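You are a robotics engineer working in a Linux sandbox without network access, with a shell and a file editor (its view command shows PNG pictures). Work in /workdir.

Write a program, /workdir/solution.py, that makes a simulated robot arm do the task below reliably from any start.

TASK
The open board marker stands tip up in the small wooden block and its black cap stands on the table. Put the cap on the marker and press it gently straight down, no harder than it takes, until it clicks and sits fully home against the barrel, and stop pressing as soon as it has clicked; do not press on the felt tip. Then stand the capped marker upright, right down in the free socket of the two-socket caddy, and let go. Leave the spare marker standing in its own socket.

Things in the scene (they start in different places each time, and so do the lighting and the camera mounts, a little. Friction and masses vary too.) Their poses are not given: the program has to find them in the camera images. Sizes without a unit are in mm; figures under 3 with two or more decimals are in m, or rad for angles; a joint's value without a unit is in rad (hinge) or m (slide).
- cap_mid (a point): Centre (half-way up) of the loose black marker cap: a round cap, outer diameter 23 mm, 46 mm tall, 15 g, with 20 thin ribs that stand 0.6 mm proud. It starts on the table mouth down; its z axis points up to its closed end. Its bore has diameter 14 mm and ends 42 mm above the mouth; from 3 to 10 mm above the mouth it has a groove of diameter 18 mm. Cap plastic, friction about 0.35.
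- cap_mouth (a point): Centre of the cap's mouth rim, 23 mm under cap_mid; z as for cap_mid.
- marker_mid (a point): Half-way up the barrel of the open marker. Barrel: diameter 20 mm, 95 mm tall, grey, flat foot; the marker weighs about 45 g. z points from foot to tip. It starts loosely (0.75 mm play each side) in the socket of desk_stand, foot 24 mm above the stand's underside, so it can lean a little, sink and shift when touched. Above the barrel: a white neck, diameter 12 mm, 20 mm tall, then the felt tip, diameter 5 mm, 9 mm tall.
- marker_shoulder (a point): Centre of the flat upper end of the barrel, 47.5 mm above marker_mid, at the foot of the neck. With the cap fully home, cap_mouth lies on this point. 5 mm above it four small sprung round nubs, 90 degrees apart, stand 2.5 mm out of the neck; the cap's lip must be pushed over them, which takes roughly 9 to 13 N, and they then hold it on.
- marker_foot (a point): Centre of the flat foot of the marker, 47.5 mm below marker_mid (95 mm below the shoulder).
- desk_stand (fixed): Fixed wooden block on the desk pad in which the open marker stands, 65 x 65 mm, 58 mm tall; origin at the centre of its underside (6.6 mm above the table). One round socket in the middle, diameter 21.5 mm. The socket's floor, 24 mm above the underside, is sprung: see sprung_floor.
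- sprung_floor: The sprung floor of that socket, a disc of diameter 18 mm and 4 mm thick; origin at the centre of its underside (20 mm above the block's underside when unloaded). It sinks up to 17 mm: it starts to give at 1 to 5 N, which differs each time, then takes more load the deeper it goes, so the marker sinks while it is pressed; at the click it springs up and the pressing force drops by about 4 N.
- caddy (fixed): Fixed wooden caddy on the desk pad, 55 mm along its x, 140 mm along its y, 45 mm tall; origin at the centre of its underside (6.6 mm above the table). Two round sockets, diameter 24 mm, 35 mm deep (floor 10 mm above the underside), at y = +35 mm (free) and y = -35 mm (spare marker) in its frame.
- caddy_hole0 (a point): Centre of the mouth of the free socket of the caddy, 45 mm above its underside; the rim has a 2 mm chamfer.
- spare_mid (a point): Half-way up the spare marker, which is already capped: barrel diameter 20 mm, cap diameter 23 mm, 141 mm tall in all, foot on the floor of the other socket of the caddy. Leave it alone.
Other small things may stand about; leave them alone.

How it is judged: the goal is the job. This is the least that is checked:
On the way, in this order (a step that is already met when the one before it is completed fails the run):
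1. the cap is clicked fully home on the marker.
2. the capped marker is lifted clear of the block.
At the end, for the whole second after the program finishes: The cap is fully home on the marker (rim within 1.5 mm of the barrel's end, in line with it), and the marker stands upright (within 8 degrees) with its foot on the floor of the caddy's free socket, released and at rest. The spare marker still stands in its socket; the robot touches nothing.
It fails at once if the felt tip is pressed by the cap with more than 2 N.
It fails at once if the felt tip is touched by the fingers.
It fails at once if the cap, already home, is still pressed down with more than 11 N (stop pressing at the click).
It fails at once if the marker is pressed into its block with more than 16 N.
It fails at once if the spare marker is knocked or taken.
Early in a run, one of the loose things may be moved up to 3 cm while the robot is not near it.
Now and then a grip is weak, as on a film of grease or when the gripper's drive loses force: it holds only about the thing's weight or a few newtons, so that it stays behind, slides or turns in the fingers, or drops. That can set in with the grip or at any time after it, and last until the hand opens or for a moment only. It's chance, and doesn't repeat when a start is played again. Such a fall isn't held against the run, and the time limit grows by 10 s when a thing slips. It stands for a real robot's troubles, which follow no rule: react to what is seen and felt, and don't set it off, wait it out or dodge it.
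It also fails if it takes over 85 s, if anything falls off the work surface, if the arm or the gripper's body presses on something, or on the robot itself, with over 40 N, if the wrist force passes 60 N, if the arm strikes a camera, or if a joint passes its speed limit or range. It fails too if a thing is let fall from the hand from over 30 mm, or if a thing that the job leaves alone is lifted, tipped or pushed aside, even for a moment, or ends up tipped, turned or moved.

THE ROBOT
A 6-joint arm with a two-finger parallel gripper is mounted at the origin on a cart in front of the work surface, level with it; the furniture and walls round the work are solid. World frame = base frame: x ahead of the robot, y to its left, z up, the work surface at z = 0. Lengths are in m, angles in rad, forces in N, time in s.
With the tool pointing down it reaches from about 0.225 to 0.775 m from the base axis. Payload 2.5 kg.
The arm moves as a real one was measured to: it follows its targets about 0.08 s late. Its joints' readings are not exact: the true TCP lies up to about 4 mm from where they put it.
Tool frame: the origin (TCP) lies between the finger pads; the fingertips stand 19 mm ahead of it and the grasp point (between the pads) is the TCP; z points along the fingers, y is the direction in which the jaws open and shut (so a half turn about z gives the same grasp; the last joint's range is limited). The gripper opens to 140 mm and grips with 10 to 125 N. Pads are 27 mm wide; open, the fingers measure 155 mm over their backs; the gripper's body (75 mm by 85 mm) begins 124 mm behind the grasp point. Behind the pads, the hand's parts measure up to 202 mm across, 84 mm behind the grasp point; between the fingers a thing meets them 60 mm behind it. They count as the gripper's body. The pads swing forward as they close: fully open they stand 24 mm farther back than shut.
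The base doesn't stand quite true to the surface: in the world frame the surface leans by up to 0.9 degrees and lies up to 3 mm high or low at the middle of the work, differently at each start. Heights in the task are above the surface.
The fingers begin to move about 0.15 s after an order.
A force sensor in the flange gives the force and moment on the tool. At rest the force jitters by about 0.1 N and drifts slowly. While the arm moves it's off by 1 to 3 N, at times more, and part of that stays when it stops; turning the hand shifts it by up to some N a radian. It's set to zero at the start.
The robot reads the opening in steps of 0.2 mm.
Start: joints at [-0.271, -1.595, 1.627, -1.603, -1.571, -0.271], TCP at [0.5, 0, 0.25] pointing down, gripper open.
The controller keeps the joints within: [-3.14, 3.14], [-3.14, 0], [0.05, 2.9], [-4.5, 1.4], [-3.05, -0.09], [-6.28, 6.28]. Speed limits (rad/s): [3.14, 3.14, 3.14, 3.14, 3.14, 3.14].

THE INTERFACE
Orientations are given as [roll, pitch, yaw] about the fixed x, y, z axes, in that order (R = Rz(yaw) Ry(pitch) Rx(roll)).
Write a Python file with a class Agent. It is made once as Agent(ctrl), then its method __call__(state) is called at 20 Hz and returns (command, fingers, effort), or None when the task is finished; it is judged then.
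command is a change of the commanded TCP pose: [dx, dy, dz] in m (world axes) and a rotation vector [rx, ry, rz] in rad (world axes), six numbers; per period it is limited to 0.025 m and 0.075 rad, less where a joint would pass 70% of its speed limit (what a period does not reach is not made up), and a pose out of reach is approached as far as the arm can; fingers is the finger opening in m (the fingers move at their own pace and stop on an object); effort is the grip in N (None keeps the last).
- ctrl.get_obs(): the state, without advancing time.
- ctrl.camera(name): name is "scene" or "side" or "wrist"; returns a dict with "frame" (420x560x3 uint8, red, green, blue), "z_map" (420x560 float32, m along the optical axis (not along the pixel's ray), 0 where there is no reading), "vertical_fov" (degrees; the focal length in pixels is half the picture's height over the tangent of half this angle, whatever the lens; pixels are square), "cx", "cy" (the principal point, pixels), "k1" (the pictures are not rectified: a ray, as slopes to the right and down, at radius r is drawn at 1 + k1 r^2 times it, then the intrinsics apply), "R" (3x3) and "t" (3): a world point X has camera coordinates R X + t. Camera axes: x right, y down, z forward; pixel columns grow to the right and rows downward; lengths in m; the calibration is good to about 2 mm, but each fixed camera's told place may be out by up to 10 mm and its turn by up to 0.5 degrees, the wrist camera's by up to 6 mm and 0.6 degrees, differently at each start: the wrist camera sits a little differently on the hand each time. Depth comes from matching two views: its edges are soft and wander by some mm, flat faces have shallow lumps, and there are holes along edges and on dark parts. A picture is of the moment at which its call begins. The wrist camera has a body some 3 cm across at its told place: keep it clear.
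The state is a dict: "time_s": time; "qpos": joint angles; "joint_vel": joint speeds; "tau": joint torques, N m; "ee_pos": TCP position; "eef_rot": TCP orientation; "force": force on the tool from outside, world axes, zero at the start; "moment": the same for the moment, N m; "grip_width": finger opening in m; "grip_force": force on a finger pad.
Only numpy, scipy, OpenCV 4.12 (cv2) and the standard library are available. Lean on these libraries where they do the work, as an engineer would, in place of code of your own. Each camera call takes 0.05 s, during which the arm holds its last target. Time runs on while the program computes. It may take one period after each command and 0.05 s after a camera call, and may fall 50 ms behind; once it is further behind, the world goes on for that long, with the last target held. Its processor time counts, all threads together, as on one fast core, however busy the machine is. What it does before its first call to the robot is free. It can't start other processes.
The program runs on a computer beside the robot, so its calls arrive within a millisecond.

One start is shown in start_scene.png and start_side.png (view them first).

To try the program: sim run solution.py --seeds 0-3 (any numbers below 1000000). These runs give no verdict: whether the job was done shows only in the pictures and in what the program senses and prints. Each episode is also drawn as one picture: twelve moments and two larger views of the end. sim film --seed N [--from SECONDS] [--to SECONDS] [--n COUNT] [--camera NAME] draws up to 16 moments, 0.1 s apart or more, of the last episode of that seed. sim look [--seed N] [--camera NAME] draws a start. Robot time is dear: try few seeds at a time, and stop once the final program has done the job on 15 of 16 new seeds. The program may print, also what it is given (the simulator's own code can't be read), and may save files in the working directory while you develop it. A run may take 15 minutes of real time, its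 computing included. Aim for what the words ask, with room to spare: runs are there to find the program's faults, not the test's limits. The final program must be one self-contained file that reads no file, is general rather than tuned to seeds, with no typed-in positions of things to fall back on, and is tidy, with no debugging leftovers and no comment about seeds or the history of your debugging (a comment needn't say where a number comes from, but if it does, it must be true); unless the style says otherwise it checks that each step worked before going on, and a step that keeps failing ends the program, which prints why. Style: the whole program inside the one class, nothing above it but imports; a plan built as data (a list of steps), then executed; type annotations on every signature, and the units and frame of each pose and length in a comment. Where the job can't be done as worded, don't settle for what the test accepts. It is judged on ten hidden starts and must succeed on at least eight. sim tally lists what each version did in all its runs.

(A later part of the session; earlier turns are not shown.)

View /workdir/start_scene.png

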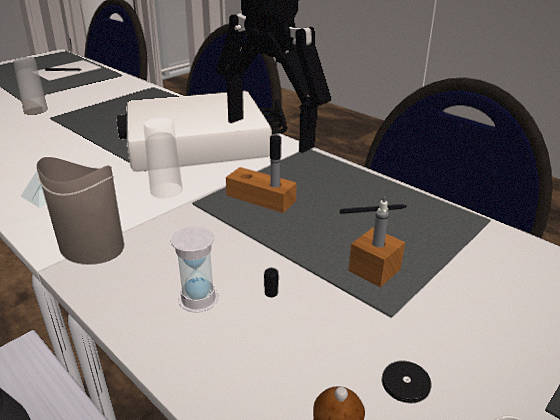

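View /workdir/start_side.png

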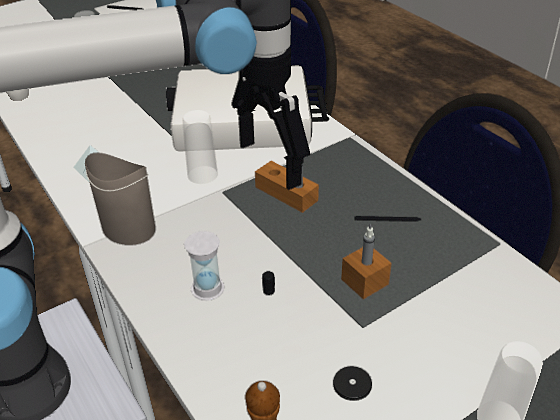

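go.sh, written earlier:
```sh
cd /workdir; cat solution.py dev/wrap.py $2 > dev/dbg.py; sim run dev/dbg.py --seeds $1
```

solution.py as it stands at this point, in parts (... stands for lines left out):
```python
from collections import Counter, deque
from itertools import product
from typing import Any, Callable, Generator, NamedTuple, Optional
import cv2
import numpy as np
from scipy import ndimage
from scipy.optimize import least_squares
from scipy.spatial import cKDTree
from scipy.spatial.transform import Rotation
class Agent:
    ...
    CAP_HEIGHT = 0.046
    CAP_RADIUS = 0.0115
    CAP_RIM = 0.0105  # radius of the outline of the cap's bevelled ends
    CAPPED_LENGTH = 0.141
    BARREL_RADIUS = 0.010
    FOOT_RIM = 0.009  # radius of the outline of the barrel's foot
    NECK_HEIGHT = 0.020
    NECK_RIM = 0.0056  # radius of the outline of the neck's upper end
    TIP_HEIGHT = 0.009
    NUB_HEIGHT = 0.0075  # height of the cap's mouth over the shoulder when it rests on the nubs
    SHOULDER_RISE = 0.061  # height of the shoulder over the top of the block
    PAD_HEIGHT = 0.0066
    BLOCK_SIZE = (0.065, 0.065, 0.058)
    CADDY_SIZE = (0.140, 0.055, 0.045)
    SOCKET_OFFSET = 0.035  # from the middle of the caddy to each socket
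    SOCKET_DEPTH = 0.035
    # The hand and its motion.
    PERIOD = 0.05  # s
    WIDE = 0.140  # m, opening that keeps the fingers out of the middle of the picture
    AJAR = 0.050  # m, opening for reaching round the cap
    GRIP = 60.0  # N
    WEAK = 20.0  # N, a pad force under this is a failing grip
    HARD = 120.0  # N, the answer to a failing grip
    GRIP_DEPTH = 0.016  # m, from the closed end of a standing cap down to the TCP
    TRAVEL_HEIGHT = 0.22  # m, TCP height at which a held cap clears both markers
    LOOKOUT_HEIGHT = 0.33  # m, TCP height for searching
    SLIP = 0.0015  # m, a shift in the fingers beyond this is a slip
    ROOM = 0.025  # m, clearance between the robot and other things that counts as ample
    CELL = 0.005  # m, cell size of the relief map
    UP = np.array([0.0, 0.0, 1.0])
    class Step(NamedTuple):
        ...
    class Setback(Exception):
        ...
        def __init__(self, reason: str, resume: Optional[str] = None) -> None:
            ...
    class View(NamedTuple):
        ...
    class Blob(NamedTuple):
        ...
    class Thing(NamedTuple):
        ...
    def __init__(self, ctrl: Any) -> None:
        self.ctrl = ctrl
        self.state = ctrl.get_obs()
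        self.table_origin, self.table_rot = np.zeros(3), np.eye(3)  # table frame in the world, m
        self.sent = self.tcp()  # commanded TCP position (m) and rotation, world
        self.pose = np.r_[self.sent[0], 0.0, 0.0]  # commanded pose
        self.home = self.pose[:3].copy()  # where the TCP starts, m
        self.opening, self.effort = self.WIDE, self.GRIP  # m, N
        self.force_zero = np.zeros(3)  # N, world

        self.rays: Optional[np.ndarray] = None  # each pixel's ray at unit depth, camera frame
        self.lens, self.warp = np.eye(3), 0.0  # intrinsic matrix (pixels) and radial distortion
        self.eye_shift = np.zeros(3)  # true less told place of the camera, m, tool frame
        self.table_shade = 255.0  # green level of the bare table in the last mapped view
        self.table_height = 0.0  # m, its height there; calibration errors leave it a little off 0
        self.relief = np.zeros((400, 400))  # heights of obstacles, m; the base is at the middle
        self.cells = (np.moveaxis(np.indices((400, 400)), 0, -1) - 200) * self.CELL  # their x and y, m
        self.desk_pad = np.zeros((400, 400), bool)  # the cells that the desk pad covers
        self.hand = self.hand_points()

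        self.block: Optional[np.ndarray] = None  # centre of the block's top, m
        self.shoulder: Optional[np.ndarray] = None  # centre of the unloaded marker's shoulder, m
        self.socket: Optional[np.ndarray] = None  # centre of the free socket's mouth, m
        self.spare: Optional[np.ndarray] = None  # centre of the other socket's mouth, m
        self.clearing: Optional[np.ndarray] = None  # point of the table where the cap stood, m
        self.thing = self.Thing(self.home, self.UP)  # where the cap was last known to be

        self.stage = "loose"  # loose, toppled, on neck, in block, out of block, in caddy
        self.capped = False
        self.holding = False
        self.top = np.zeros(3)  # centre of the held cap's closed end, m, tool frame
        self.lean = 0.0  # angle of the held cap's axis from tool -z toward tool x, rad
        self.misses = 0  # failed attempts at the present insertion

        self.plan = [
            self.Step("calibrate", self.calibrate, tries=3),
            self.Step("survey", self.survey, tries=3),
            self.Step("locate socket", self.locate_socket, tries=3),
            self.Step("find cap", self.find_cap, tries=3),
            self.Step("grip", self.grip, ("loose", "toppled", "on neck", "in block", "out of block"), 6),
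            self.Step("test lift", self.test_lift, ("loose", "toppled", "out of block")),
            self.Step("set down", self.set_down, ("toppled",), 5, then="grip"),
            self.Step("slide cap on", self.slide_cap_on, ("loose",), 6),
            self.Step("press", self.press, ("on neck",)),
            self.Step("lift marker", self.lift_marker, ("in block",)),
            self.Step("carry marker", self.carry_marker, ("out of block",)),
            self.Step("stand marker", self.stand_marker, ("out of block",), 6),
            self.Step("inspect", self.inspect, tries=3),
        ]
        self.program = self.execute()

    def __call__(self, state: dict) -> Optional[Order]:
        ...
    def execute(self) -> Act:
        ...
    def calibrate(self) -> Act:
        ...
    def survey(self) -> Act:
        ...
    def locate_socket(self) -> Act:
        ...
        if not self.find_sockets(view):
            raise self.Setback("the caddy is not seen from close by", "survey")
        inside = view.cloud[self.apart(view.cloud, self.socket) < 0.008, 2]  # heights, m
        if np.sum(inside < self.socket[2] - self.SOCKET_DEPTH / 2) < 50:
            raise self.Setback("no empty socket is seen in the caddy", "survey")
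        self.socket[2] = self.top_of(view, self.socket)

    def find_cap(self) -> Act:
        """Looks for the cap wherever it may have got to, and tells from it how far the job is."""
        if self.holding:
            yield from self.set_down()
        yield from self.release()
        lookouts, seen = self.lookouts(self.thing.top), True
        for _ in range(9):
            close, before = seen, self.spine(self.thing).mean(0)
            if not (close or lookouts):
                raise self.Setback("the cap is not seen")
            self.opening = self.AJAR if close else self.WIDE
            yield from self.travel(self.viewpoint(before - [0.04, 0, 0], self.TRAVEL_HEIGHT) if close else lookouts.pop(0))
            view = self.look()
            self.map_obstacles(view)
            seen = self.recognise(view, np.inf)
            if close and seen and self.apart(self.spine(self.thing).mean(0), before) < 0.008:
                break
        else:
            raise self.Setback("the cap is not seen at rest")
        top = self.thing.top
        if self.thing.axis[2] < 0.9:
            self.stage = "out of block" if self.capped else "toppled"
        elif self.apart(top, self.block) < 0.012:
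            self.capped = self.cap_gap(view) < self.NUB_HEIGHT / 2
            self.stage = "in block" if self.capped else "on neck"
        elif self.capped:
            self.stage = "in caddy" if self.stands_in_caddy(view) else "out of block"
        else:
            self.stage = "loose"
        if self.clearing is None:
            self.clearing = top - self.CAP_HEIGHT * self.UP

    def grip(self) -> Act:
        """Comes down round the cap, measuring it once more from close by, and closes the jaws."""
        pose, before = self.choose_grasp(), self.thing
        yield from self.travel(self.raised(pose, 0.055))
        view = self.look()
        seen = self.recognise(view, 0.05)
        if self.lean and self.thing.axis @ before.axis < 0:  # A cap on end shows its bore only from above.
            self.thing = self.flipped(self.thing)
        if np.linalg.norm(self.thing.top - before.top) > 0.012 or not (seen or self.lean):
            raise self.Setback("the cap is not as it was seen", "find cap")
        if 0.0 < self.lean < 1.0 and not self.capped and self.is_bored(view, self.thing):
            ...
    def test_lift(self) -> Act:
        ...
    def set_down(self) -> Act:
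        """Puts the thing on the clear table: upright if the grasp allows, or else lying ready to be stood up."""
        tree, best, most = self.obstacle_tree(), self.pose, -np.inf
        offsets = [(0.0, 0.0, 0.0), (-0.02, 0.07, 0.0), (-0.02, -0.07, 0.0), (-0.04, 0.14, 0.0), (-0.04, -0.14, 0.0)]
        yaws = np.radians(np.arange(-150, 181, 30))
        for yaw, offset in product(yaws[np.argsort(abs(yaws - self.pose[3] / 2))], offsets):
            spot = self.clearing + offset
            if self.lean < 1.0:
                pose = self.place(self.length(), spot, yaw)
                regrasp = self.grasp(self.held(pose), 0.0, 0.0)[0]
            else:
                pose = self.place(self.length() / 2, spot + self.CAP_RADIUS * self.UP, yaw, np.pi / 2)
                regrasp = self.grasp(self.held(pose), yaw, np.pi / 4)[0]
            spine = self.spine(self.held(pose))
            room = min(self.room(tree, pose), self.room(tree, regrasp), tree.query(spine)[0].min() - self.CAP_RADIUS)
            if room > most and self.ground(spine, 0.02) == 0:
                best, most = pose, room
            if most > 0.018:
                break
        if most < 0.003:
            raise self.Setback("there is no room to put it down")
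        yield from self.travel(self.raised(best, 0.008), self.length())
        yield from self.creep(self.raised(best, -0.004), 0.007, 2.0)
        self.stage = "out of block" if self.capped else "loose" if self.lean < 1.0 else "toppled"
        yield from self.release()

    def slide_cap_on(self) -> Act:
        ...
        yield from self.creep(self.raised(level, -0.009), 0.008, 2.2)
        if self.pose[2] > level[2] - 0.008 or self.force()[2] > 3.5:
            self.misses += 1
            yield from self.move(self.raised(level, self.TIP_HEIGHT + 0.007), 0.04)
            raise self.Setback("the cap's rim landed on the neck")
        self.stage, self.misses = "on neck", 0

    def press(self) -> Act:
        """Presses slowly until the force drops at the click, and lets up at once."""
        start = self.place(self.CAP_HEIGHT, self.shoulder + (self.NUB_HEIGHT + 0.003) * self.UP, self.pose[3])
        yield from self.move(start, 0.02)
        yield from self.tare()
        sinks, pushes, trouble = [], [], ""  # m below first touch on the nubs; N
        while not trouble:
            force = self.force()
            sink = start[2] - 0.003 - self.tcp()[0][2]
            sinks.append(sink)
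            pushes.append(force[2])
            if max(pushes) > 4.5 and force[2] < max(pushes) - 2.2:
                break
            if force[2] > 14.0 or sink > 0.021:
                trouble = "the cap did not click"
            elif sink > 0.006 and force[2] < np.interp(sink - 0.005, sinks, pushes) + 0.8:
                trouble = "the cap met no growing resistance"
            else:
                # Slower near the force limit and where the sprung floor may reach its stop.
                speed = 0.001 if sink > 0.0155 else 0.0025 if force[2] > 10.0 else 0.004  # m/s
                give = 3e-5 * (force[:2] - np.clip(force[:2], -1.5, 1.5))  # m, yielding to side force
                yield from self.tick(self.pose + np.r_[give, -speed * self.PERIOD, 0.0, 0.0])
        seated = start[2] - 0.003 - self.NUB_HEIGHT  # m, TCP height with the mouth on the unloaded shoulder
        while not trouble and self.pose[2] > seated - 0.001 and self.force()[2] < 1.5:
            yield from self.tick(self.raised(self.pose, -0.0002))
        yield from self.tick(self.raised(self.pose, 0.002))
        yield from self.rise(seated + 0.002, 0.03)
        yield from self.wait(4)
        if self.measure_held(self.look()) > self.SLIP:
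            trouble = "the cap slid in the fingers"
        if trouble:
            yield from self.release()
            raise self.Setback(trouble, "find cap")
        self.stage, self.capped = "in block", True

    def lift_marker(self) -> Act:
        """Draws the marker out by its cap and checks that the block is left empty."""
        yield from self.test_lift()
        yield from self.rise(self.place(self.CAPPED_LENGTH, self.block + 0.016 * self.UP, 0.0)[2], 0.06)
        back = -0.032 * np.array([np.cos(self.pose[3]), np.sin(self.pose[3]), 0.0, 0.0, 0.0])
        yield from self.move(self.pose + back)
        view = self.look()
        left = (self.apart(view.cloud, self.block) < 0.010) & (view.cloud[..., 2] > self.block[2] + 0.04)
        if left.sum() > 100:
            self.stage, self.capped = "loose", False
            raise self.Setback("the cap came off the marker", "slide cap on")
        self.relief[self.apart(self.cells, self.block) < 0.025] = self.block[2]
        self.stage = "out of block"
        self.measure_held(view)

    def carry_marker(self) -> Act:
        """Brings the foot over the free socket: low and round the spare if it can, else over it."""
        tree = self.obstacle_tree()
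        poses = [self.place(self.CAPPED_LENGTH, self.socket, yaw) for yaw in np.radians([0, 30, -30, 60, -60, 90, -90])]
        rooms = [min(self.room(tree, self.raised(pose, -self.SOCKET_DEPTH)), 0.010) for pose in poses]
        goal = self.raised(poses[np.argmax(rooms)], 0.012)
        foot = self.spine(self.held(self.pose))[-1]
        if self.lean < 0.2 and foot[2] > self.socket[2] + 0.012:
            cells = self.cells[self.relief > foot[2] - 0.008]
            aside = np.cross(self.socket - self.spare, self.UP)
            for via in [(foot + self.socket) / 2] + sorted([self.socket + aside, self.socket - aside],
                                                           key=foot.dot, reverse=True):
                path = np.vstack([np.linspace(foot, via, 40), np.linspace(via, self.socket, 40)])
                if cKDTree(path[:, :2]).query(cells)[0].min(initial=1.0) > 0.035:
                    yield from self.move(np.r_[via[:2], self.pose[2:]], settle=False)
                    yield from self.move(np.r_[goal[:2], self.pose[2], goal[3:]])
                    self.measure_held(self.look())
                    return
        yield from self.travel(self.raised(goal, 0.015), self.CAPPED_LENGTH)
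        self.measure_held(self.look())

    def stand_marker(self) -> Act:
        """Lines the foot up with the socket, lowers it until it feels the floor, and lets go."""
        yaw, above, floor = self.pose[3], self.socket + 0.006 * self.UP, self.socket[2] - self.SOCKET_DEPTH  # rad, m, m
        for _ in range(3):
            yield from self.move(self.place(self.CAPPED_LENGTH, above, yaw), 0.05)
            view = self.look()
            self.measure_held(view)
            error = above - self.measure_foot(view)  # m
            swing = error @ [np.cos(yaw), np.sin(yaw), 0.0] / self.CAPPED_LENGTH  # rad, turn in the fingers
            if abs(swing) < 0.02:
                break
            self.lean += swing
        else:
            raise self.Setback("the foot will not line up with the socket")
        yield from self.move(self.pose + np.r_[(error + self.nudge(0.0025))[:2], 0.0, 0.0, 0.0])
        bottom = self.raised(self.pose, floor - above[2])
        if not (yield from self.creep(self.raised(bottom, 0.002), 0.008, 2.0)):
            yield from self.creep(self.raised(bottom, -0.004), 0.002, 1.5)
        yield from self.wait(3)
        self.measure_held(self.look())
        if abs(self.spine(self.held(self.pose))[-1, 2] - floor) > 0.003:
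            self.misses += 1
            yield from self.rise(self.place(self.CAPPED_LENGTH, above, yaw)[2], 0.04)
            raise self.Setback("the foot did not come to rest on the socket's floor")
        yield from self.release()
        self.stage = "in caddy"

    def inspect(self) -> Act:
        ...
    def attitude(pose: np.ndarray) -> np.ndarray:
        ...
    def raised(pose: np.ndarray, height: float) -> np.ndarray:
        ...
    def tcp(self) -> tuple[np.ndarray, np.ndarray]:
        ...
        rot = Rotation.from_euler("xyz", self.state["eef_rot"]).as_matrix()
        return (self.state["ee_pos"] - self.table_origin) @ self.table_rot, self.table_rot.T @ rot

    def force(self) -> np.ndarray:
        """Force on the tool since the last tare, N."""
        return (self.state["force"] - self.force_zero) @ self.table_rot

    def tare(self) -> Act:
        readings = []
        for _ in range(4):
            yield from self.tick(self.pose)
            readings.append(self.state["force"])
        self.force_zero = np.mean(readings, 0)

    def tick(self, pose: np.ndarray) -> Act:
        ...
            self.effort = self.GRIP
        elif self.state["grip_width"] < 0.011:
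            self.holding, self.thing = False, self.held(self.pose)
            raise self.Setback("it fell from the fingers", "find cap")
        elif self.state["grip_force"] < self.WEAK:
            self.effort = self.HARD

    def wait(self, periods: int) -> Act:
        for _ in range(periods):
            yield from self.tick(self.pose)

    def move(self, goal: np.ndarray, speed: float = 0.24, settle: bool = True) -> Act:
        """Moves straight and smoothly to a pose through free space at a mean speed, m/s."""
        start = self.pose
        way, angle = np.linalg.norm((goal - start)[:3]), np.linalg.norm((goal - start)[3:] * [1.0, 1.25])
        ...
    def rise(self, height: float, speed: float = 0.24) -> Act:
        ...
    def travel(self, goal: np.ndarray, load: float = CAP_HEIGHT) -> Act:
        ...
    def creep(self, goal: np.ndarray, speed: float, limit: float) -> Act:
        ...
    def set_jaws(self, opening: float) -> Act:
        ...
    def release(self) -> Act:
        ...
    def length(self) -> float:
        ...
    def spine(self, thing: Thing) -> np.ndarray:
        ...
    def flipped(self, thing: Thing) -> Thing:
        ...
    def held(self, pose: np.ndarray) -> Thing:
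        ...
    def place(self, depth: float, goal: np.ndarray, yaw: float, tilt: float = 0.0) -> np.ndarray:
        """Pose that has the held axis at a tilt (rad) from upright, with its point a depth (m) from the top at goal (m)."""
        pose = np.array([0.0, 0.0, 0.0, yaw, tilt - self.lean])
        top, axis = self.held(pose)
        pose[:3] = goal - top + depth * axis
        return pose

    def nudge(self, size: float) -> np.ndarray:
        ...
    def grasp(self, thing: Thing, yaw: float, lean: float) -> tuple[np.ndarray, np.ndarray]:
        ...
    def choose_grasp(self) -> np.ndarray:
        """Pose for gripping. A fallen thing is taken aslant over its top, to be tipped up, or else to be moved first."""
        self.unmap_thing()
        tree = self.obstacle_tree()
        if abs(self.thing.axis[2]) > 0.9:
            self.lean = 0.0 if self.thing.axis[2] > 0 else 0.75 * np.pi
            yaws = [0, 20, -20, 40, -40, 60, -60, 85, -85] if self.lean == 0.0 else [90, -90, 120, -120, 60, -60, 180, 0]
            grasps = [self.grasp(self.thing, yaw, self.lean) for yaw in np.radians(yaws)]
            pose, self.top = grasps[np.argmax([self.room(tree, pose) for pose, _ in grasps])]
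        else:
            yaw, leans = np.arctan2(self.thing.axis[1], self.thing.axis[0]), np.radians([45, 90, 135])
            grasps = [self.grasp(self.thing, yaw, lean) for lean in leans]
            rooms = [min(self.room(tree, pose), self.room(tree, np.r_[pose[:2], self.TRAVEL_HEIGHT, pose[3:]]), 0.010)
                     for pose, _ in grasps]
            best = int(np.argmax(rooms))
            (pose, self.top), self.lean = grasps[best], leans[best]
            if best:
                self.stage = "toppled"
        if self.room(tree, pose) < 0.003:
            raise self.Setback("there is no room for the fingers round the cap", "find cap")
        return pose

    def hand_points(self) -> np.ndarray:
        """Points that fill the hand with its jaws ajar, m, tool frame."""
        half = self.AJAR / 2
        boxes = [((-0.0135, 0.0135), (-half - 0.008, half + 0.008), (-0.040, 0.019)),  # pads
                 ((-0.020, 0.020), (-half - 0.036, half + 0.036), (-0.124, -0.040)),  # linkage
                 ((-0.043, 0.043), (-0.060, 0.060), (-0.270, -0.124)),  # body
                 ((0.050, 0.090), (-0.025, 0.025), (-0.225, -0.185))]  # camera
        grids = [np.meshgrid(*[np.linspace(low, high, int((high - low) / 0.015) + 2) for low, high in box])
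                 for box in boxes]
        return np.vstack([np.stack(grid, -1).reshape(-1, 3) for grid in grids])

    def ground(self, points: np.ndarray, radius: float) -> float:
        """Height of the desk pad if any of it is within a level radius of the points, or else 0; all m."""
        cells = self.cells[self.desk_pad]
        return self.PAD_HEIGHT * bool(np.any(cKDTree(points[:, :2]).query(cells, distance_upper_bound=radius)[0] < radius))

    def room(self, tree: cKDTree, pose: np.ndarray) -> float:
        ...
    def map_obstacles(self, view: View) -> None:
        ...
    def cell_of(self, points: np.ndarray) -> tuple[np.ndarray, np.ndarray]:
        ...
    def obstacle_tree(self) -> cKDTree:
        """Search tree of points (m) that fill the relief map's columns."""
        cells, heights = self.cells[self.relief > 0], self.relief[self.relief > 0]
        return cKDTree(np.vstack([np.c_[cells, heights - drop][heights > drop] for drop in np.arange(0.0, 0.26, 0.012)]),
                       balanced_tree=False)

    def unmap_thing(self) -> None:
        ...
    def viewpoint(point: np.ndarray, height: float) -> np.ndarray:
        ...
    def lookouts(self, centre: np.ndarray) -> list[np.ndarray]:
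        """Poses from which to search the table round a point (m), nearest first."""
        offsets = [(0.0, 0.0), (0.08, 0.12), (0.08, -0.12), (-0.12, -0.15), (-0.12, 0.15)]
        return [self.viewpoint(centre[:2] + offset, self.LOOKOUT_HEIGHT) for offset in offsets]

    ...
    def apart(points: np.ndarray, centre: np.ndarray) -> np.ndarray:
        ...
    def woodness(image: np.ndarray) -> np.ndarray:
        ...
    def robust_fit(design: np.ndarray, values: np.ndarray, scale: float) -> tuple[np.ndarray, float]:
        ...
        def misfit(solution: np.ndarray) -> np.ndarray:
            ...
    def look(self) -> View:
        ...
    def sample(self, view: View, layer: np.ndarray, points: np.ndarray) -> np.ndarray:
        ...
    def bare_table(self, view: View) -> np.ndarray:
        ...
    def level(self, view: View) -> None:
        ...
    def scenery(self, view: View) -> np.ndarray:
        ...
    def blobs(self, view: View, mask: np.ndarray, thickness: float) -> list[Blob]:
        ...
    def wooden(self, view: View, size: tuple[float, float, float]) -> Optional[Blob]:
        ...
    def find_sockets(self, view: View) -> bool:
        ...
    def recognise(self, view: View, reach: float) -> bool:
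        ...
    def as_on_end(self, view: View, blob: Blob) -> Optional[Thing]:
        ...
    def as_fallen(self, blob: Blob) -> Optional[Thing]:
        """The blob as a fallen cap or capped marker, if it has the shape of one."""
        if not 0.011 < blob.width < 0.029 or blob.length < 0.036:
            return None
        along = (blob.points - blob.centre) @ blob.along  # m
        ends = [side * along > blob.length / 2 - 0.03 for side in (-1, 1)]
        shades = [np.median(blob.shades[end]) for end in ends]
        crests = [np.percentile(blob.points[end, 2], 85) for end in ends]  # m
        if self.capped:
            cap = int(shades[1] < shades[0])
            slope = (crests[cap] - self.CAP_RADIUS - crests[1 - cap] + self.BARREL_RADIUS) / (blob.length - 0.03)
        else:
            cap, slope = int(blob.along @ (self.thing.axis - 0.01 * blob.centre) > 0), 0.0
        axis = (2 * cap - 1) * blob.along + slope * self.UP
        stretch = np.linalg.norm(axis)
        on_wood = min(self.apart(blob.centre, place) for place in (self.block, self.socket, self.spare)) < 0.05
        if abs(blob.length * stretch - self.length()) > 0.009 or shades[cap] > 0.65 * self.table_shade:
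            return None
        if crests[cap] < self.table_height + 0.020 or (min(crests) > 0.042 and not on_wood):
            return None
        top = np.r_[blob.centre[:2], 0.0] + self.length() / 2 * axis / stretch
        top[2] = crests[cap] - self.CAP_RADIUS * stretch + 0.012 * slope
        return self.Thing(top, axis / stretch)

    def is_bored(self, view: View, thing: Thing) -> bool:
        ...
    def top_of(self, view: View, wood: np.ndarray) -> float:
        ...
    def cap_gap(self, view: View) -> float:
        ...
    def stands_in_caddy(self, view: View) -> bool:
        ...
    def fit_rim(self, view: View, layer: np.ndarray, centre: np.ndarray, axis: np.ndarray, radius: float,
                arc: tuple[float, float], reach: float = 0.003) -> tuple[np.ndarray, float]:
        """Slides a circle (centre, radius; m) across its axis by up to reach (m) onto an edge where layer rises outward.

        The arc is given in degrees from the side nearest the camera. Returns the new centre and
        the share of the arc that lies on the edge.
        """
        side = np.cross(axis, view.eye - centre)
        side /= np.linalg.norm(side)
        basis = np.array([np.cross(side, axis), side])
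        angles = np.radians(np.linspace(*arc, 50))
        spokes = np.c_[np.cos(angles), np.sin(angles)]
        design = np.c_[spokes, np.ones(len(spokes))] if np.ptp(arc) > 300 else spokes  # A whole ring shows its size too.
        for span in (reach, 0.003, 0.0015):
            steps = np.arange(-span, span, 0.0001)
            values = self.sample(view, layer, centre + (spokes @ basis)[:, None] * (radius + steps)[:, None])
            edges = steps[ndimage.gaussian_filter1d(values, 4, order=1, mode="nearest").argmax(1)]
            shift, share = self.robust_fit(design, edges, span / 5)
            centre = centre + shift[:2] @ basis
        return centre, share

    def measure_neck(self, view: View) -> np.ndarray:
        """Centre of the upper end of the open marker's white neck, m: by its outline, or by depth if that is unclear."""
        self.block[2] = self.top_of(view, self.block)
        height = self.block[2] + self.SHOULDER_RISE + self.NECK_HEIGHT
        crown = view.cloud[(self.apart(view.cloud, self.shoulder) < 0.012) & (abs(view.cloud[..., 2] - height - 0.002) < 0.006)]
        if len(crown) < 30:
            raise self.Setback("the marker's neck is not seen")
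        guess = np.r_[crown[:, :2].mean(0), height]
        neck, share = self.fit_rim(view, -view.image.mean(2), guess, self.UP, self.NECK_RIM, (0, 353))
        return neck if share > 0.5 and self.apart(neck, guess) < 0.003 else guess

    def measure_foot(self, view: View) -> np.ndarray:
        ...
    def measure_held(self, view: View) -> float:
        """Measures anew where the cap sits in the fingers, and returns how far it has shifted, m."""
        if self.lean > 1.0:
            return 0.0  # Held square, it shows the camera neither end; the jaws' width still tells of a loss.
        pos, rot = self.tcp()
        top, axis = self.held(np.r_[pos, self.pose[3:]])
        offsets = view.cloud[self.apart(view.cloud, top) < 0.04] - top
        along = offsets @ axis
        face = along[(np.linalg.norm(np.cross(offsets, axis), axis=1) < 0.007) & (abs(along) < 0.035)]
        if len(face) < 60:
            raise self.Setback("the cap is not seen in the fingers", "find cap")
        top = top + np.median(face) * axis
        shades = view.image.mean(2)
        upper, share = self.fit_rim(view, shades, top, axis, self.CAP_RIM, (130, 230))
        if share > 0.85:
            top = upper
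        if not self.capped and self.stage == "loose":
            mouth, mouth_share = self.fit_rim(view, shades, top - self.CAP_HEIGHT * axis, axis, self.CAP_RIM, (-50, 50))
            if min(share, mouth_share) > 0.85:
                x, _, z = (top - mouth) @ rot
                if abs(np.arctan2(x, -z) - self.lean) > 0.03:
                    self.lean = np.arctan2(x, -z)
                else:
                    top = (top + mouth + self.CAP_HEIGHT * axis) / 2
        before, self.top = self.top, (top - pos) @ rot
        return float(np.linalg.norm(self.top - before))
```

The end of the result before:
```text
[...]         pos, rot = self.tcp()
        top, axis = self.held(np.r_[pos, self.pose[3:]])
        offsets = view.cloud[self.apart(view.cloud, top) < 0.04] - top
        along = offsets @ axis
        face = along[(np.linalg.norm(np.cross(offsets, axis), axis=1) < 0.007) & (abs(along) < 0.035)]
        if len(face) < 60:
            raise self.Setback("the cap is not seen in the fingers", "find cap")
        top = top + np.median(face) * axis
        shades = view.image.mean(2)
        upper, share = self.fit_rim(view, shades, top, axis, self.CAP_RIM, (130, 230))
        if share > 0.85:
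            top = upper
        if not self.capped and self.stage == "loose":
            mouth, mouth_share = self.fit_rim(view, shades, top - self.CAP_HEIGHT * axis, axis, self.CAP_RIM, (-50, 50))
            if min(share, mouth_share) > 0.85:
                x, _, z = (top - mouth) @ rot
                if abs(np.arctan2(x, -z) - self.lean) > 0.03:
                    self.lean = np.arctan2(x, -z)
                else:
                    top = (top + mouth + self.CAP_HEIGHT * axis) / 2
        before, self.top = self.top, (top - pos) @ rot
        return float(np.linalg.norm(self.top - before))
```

```bash
cd /workdir; python3 - <<'E'
import re
s=open('solution.py').read()
def rep(a,b,n=1):
    global s
    assert s.count(a)==n,(s.count(a),a); s=s.replace(a,b)
def meth(name,new):
    global s
    m=re.search(r'    def %s\(.*?\n\n(?=    (def |@|# -))'%name,s,re.S); assert m,name
    s=s[:m.start()]+new.lstrip('\n')+'\n'+s[m.end():]
meth('find_cap','''
    def find_cap(self) -> Act:
        """Looks for the cap wherever it may have got to, until it is seen at rest from close above."""
        if self.holding:
            yield from self.set_down()
        yield from self.release()
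        lookouts, close = self.lookouts(self.thing.top), True
        for _ in range(9):
            before = self.spine(self.thing).mean(0)  # m
            if not (close or lookouts):
                raise self.Setback("the cap is not seen")
            pose = self.viewpoint(before - [0.04, 0.0, 0.0], self.TRAVEL_HEIGHT) if close else lookouts.pop(0)
            self.opening = self.AJAR if close else self.WIDE
            yield from self.travel(pose)
            view = self.look()
            self.map_obstacles(view)
            seen = self.recognise(view, np.inf)
            if close and seen and self.apart(self.spine(self.thing).mean(0), before) < 0.008:
                self.take_stock(view)
                return
            close = seen
        raise self.Setback("the cap is not seen at rest")

    def take_stock(self, view: View) -> None:
        """Tells from where the cap has been found how far the job is."""
        if self.thing.axis[2] < 0.9:
            self.stage = "out of block" if self.capped else "toppled"
        elif self.apart(self.thing.top, self.block) < 0.012:
            gap = self.cap_gap(view)  # m
            self.capped = gap < self.NUB_HEIGHT / 2
            self.stage = "in block" if self.capped else "on neck" if gap < 1.5 * self.NUB_HEIGHT else "loose"
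        elif self.capped:
            self.stage = "in caddy" if self.stands_in_caddy(view) else "out of block"
        else:
            self.stage = "loose"
        if self.clearing is None:
            self.clearing = self.thing.top - self.CAP_HEIGHT * self.UP
''')
meth('press','''
    def press(self) -> Act:
        """Presses slowly until the force drops at the click, and lets up at once."""
        start = self.place(self.CAP_HEIGHT, self.shoulder + (self.NUB_HEIGHT + 0.003) * self.UP, self.pose[3])
        touch = start[2] - 0.003  # m, TCP height with the cap's lip on the nubs
        seated = touch - self.NUB_HEIGHT  # m, TCP height with its mouth on the unloaded shoulder
        yield from self.move(start, 0.02)
        yield from self.tare()
        trouble = yield from self.push_to_click(touch)
        # Over a stiff floor spring the click comes just before the mouth meets the shoulder.
        while not trouble and self.pose[2] > seated - 0.001 and self.force()[2] < 1.5:
            yield from self.tick(self.raised(self.pose, -0.0002))
        while self.pose[2] < start[2] and (self.pose[2] < seated + 0.002 or self.force()[2] > 1.5):
            yield from self.tick(self.raised(self.pose, 0.0015))
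        yield from self.wait(4)
        if self.measure_held(self.look()) > self.SLIP:
            trouble = "the cap slid in the fingers"
        if trouble:
            yield from self.release()
            raise self.Setback(trouble, "find cap")
        self.stage, self.capped = "in block", True

    def push_to_click(self, touch: float) -> Act:
        """Goes down past the TCP height (m) of first touch until the force drops; returns what stopped it otherwise."""
        sinks, pushes = [], []  # m below first touch; N
        while True:
            force, sink = self.force(), touch - self.tcp()[0][2]  # N, m
            sinks.append(sink)
            pushes.append(force[2])
            if max(pushes) > 4.5 and force[2] < max(pushes) - self.CLICK_DROP:
                return None
            if force[2] > self.MAX_PUSH or sink > 0.021:
                return "the cap did not click"
            if sink > 0.006 and force[2] < np.interp(sink - 0.005, sinks, pushes) + 0.8:
                return "the cap met no growing resistance"
            # Slower near the force limit and where the sprung floor may reach its stop.
            speed = 0.001 if sink > 0.0155 else 0.0025 if force[2] > 10.0 else 0.004  # m/s
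            give = 3e-5 * (force[:2] - np.clip(force[:2], -1.5, 1.5))  # m, yielding to side force
            yield from self.tick(self.pose + np.r_[give, -speed * self.PERIOD, 0.0, 0.0])
''')
rep('''    GRIP_DEPTH =''','''    MAX_PUSH = 14.0  # N, hardest press on the cap
    CLICK_DROP = 2.2  # N, fall from the peak press that counts as the click
    GRIP_DEPTH =''')
meth('carry_marker','''
    def carry_marker(self) -> Act:
        """Brings the foot over the free socket: low and round the spare if it can, else over it."""
        tree = self.obstacle_tree()
        poses = [self.place(self.CAPPED_LENGTH, self.socket, yaw) for yaw in np.radians([0, 30, -30, 60, -60, 90, -90])]
        rooms = [min(self.room(tree, self.raised(pose, -self.SOCKET_DEPTH)), 0.010) for pose in poses]  # m
        goal = poses[np.argmax(rooms)]  # pose with the foot in the socket's mouth
        via = self.low_route(self.spine(self.held(self.pose))[-1]) if self.lean < 0.2 else None
        if via is None:
            yield from self.travel(self.raised(goal, 0.027), self.CAPPED_LENGTH)
        else:
            yield from self.move(np.r_[via[:2], self.pose[2:]], settle=False)
            yield from self.move(np.r_[goal[:2], self.pose[2], goal[3:]])
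        self.measure_held(self.look())
''')
rep('''    def hand_points(self)''','''    def low_route(self, foot: np.ndarray) -> Optional[np.ndarray]:
        """A point (m) by way of which the foot, now at a point (m), can go level to the free socket, if any."""
        if foot[2] < self.socket[2] + 0.012:
            return None
        cells = self.cells[self.relief > foot[2] - 0.008]
        aside = np.cross(self.socket - self.spare, self.UP)  # m, across the caddy
        aside *= np.copysign(1.0, aside @ (foot - self.socket))
        for via in ((foot + self.socket) / 2, self.socket + aside, self.socket - aside):
            path = np.vstack([np.linspace(foot, via, 40), np.linspace(via, self.socket, 40)])
            if cKDTree(path[:, :2]).query(cells)[0].min(initial=1.0) > 0.035:
                return via
        return None

    def hand_points(self)''')
rep('''        yaw, above, floor = self.pose[3], self.socket + 0.006 * self.UP, self.socket[2] - self.SOCKET_DEPTH  # rad, m, m
''','''        yaw = self.pose[3]  # rad
        above = self.socket + 0.006 * self.UP  # m, where the foot is lined up
        floor = self.socket[2] - self.SOCKET_DEPTH  # m, height of the socket's floor
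''')
rep('''        bottom = self.raised(self.pose, floor - above[2])
''','''        bottom = self.raised(self.pose, floor - above[2])  # pose with the foot on the floor
''')
rep('''        """Pose that has the held axis at a tilt (rad) from upright, with its point a depth (m) from the top at goal (m)."""''','''        """Pose of a yaw (rad) that brings the held axis's point a depth (m) from its top to a goal (m).

        The axis is then at a tilt (rad) from upright, its top toward the camera's side.
        """''')
rep('''"""Pose for gripping. A fallen thing is taken aslant over its top, to be tipped up, or else to be moved first."""''','''"""Pose for gripping. A fallen thing is taken aslant over its top, to tip it up, or else so as to move it."""''')
rep('''            yaws = [0, 20, -20, 40, -40, 60, -60, 85, -85] if self.lean == 0.0 else [90, -90, 120, -120, 60, -60, 180, 0]
''','''            yaws = [90, -90, 60, -60, 120, -120, 0, 180] if self.lean else [0, 20, -20, 40, -40, 60, -60, 85, -85]
''')
rep('''        cells = self.cells[self.desk_pad]
        return self.PAD_HEIGHT * bool(np.any(cKDTree(points[:, :2]).query(cells, distance_upper_bound=radius)[0] < radius))
''','''        gaps = cKDTree(points[:, :2]).query(self.cells[self.desk_pad], distance_upper_bound=radius)[0]  # m
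        return self.PAD_HEIGHT if np.any(gaps < radius) else 0.0
''')
rep('''        return cKDTree(np.vstack([np.c_[cells, heights - drop][heights > drop] for drop in np.arange(0.0, 0.26, 0.012)]),
                       balanced_tree=False)
''','''        layers = [np.c_[cells, heights - drop][heights > drop] for drop in np.arange(0.0, 0.26, 0.012)]
        return cKDTree(np.vstack(layers), balanced_tree=False)
''')
rep('''"""Slides a circle (centre, radius; m) across its axis by up to reach (m) onto an edge where layer rises outward.

        The arc is given in degrees from the side nearest the camera. Returns the new centre and
''','''"""Slides a circle (centre, radius; m) across its axis by up to reach (m) onto an outward rise in layer.

        The arc is given in degrees from the side nearest the camera. Returns the new centre (m) and
''')
rep("spokes  # A whole ring shows its size too.","spokes  # A ring shows its size too.")
rep('''"""Centre of the upper end of the open marker's white neck, m: by its outline, or by depth if that is unclear."""''','''"""Centre of the upper end of the marker's white neck, m: by its outline, or by depth if that is unclear."""''')
rep('''        height = self.block[2] + self.SHOULDER_RISE + self.NECK_HEIGHT
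        crown = view.cloud[(self.apart(view.cloud, self.shoulder) < 0.012) & (abs(view.cloud[..., 2] - height - 0.002) < 0.006)]
''','''        height = self.block[2] + self.SHOULDER_RISE + self.NECK_HEIGHT  # m
        near = view.cloud[self.apart(view.cloud, self.shoulder) < 0.012]
        crown = near[abs(near[:, 2] - height - 0.002) < 0.006]
''')
rep("return 0.0  # Held square, it shows the camera neither end; the jaws' width still tells of a loss.","return 0.0  # Held so, it hides its top from the camera; the jaws' width still tells of a loss.")
rep('''(-0.04, -0.14, 0.0)]
''','''(-0.04, -0.14, 0.0)]
''')
rep('''        offsets = [(0.0, 0.0, 0.0), (-0.02, 0.07, 0.0), (-0.02, -0.07, 0.0), (-0.04, 0.14, 0.0), (-0.04, -0.14, 0.0)]
        yaws = np.radians(np.arange(-150, 181, 30))
''','''        offsets = [(0.0, 0.0), (-0.02, 0.07), (-0.02, -0.07), (-0.04, 0.14), (-0.04, -0.14)]  # m
        yaws = np.radians(np.arange(-150, 181, 30))
''')
rep("            spot = self.clearing + offset\n","            spot = self.clearing + [*offset, 0.0]  # m\n")
rep("(-0.12, -0.15), (-0.12, 0.15)]\n","(-0.12, -0.15), (-0.12, 0.15)]  # m\n")
rep("np.sin(self.pose[3]), 0.0, 0.0, 0.0])\n","np.sin(self.pose[3]), 0.0, 0.0, 0.0])  # m, off the socket\n")
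rep('''    def tare(self) -> Act:
''','''    def tare(self) -> Act:
        """Takes the force now, at rest and touching nothing, as zero."""
''')
rep('''    def wait(self, periods: int) -> Act:
''','''    def wait(self, periods: int) -> Act:
        """Holds the commanded pose for a number of control periods."""
''')
rep('''        return self.Thing(top, axis / stretch)''','''        return self.Thing(top, axis / stretch)''')
rep('''        else:
            cap, slope = int(''','''        else:  # Its ends look alike from above: keep the last belief, or else take the end nearer the base.
            cap, slope = int(''')
rep('''        left = (self.apart''','''        left = (self.apart''')
open('solution.py','w').write(s)
E
awk 'length>120{print FNR": "$0}' solution.py; python3 -c "import solution"
sed -i 's/AT=2.0/AT=1.6/' dev/fB.py
cat > dev/fF.py <<'E'
_D=Agent
class Agent(_D):
    n=0; m=0; t=None
    def measure_foot(s,v):
        r=super().measure_foot(v); s.m+=1
        return r+(np.array([0,.006,0]) if s.m==1 else 0)
    def push_to_click(s,touch):
        s.n+=1; s.MAX_PUSH=6.0 if s.n==1 else 14.0
        return (yield from super().push_to_click(touch))
E
bash dev/go.sh 18 dev/fB.py; bash dev/go.sh 19 dev/fF.py
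```

```text
seed 18: ran (71.11 s, 0.06 s of it while the program computed)
  peaks (forces smoothed over 0.04 s; joint_speed as a share of its limit): {'wrist_N': 8.21, 'joint_speed': 0.59}
  printed:
    /workdir/dev/data/r22464100.pkl
    [0.00] calibrate (loose)
    [0.55] survey (loose)
          seen True [492.24  35.27  45.78] [0. 0. 1.]
    [1.85] locate socket (loose)
    [3.20] find cap (loose)
          seen True [494.07  65.84  45.19] [0. 0. 1.]
          seen True [494.09  66.36  45.24] [0. 0. 1.]
    [5.20] grip (loose)
          grasp [494.09  66.36  29.24] [0. 0.] room 25.0
          seen True [494.17  67.61  46.15] [0. 0. 1.]
          held [ -0.06   0.16 -16.13] lean 0.0 shift 0.22 [1.0, 1.0] w 20.0 f 59
    [9.40] test lift (loose)
          held [ -0.11   0.16 -16.04] lean 0.0 shift 0.1 [1.0, 1.0] w 20.0 f 58
    [10.15] slide cap on (loose)
    12.5 s, slide cap on: it fell from the fingers.
    [12.50] find cap (loose)
          seen True [ 596.74 -149.31   17.92] [-0.17  0.99  0.  ]
          seen True [ 596.81 -149.23   17.15] [-0.14  0.99  0.  ]
    [14.55] grip (toppled)
          grasp [ 601.48 -181.78   31.13] [ 98.17 -45.  ] room 24.1
          seen True [ 597.18 -145.79   18.48] [-0.2   0.98  0.  ]
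          held [13.37  0.   33.14] lean 135.0 shift 0.0 [] w 18.4 f 60
    [20.45] test lift (toppled)
          held [13.37  0.   33.14] lean 135.0 shift 0.0 [] w 18.4 f 60
    [21.20] set down (toppled)
    [26.20] grip (toppled)
          grasp [459.04 -65.08  24.5 ] [60. 45.] room 25.0
          seen True [468.06 -57.69  13.43] [0.54 0.84 0.  ]
          held [16.69  0.17  2.26] lean 45.0 shift 2.97 [1.0] w 18.4 f 61
    [32.85] test lift (toppled)
          held [16.69  0.17  2.34] lean 45.0 shift 0.08 [1.0] w 18.4 f 61
    [33.60] set down (toppled)
    [39.40] grip (loose)
          grasp [454.09 -73.64  29.02] [0. 0.] room 25.0
          seen True [453.91 -77.62  45.05] [0. 0. 1.]
          held [ -0.68   0.18 -16.09] lean 0.0 shift 0.71 [1.0, 1.0] w 20.5 f 58
    [45.50] test lift (loose)
          held [ -0.67   0.12 -16.07] lean 0.0 shift 0.06 [1.0, 1.0] w 20.5 f 58
    [46.25] slide cap on (loose)
          held [ -0.56   0.23 -15.99] lean 0.0 shift 0.18 [1.0, 1.0] w 20.5 f 58
          neck [ 654.35 -103.03  145.93] vs depth [-1.27 -0.01  0.  ] [0.92]
    [51.90] press (on neck)
          held [ -0.87   0.15 -16.02] lean 0.0 shift 0.32 [1.0] w 20.5 f 59
          press peak [ 0.06 -0.31  8.48] then [ 3.06  3.38  3.36  0.93 -0.48]
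    [55.90] lift marker (in block)
          held [ -0.86   0.18 -16.05] lean 0.0 shift 0.05 [1.0] w 20.5 f 59
          held [ -0.6    0.15 -16.07] lean 0.0 shift 0.26 [1.0] w 20.5 f 59
    [57.95] carry marker (out of block)
          held [ -0.64   0.14 -16.03] lean 0.0 shift 0.06 [1.0] w 20.5 f 59
    [61.15] stand marker (out of block)
          held [ -0.6    0.14 -16.1 ] lean 0.0 shift 0.07 [1.0] w 20.5 f 59
          foot vs predicted [1.2  0.19 0.  ] [1.0]
          held [ -0.61   0.17 -16.08] lean 0.0 shift 0.03 [1.0] w 20.5 f 59
    [68.45] inspect (in caddy)
          seen True [620.8  222.37 159.39] [0. 0. 1.]
          stand h 140.94 off 2.01
    Done: the capped marker stands in the caddy.
          eye [ 5.06 -1.63  5.5 ] block [ 654.14 -103.01   64.93] socket [619.3  223.72  53.31] floor -0.69
seed 18 drawn, picture: /workdir/pics/film_23_18.png
1 run
seed 19: ran (47.2 s)
  peaks (forces smoothed over 0.04 s; joint_speed as a share of its limit): {'wrist_N': 10.15, 'joint_speed': 0.27}
  printed:
    /workdir/dev/data/r22476333.pkl
    [0.00] calibrate (loose)
    [0.55] survey (loose)
          seen True [481.65  42.45  46.04] [0. 0. 1.]
    [1.85] locate socket (loose)
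    [3.25] find cap (loose)
          seen True [498.82  54.28  46.37] [0. 0. 1.]
          seen True [498.87  53.36  46.61] [0. 0. 1.]
    [5.25] grip (loose)
          grasp [498.87  53.36  30.61] [0. 0.] room 25.0
          seen True [499.12  55.3   47.17] [0. 0. 1.]
          held [ -0.7   -0.01 -16.23] lean 0.0 shift 0.74 [1.0, 1.0] w 20.5 f 58
    [9.45] test lift (loose)
          held [ -0.72  -0.03 -16.16] lean 0.0 shift 0.08 [1.0, 1.0] w 20.5 f 58
    [10.20] slide cap on (loose)
          held [ -0.64  -0.07 -16.17] lean 0.0 shift 0.09 [1.0, 1.0] w 20.5 f 58
          neck [616.21 -92.07 146.04] vs depth [-1.08  0.12  0.  ] [0.92]
    [15.80] press (on neck)
          held [ -0.79  -0.08 -16.2 ] lean 0.0 shift 0.16 [1.0] w 20.5 f 59
          press peak [-0.31  0.15  6.1 ] then [5.09 4.52 3.5  2.77 1.38]
    19.8 s, press: the cap did not click.
    [19.80] find cap (on neck)
          seen True [616.68 -93.3  179.75] [0. 0. 1.]
          gap 7.8
    [21.00] grip (on neck)
          grasp [616.68 -93.3  163.75] [0. 0.] room 25.0
          seen True [617.71 -92.5  179.83] [0. 0. 1.]
          held [ -1.52  -0.1  -16.1 ] lean 0.0 shift 1.53 [1.0] w 20.5 f 59
    [24.60] press (on neck)
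          held [ -1.54  -0.1  -16.05] lean -0.0 shift 0.06 [1.0] w 20.5 f 59
          press peak [-0.36  0.36 10.1 ] then [5.37 4.97 4.77 3.85 2.87]
    [30.20] lift marker (in block)
          held [ -1.56  -0.12 -16.01] lean -0.0 shift 0.04 [1.0] w 20.5 f 59
          held [ -1.53  -0.11 -16.07] lean -0.0 shift 0.07 [1.0] w 20.5 f 59
    [32.25] carry marker (out of block)
          held [ -1.54  -0.06 -16.01] lean -0.0 shift 0.08 [1.0] w 20.5 f 59
    [35.40] stand marker (out of block)
          held [ -1.55  -0.1  -16.03] lean -0.0 shift 0.04 [1.0] w 20.5 f 59
          foot vs predicted [1.19 0.22 0.  ] [0.96]
          held [ -1.57  -0.09 -15.98] lean -0.0 shift 0.05 [1.0] w 20.5 f 59
    37.7 s, stand marker: the foot did not come to rest on the socket's floor.
    [37.70] stand marker (out of block)
          held [ -1.55  -0.09 -16.02] lean -0.0 shift 0.04 [1.0] w 20.5 f 59
          foot vs predicted [ 1.26 -0.15  0.  ] [0.96]
          held [ -1.58   0.02 -16.02] lean -0.0 shift 0.12 [0.86] w 20.5 f 59
    [44.65] inspect (in caddy)
          seen True [620.71 237.05 159.91] [0. 0. 1.]
          stand h 141.24 off 2.34
    Done: the capped marker stands in the caddy.
          eye [ 2.68  2.18 -0.  ] block [615.72 -92.21  65.04] socket [622.86 236.11  53.55] floor 0.04
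seed 19 drawn, picture: /workdir/pics/film_24_19.png
1 run
```

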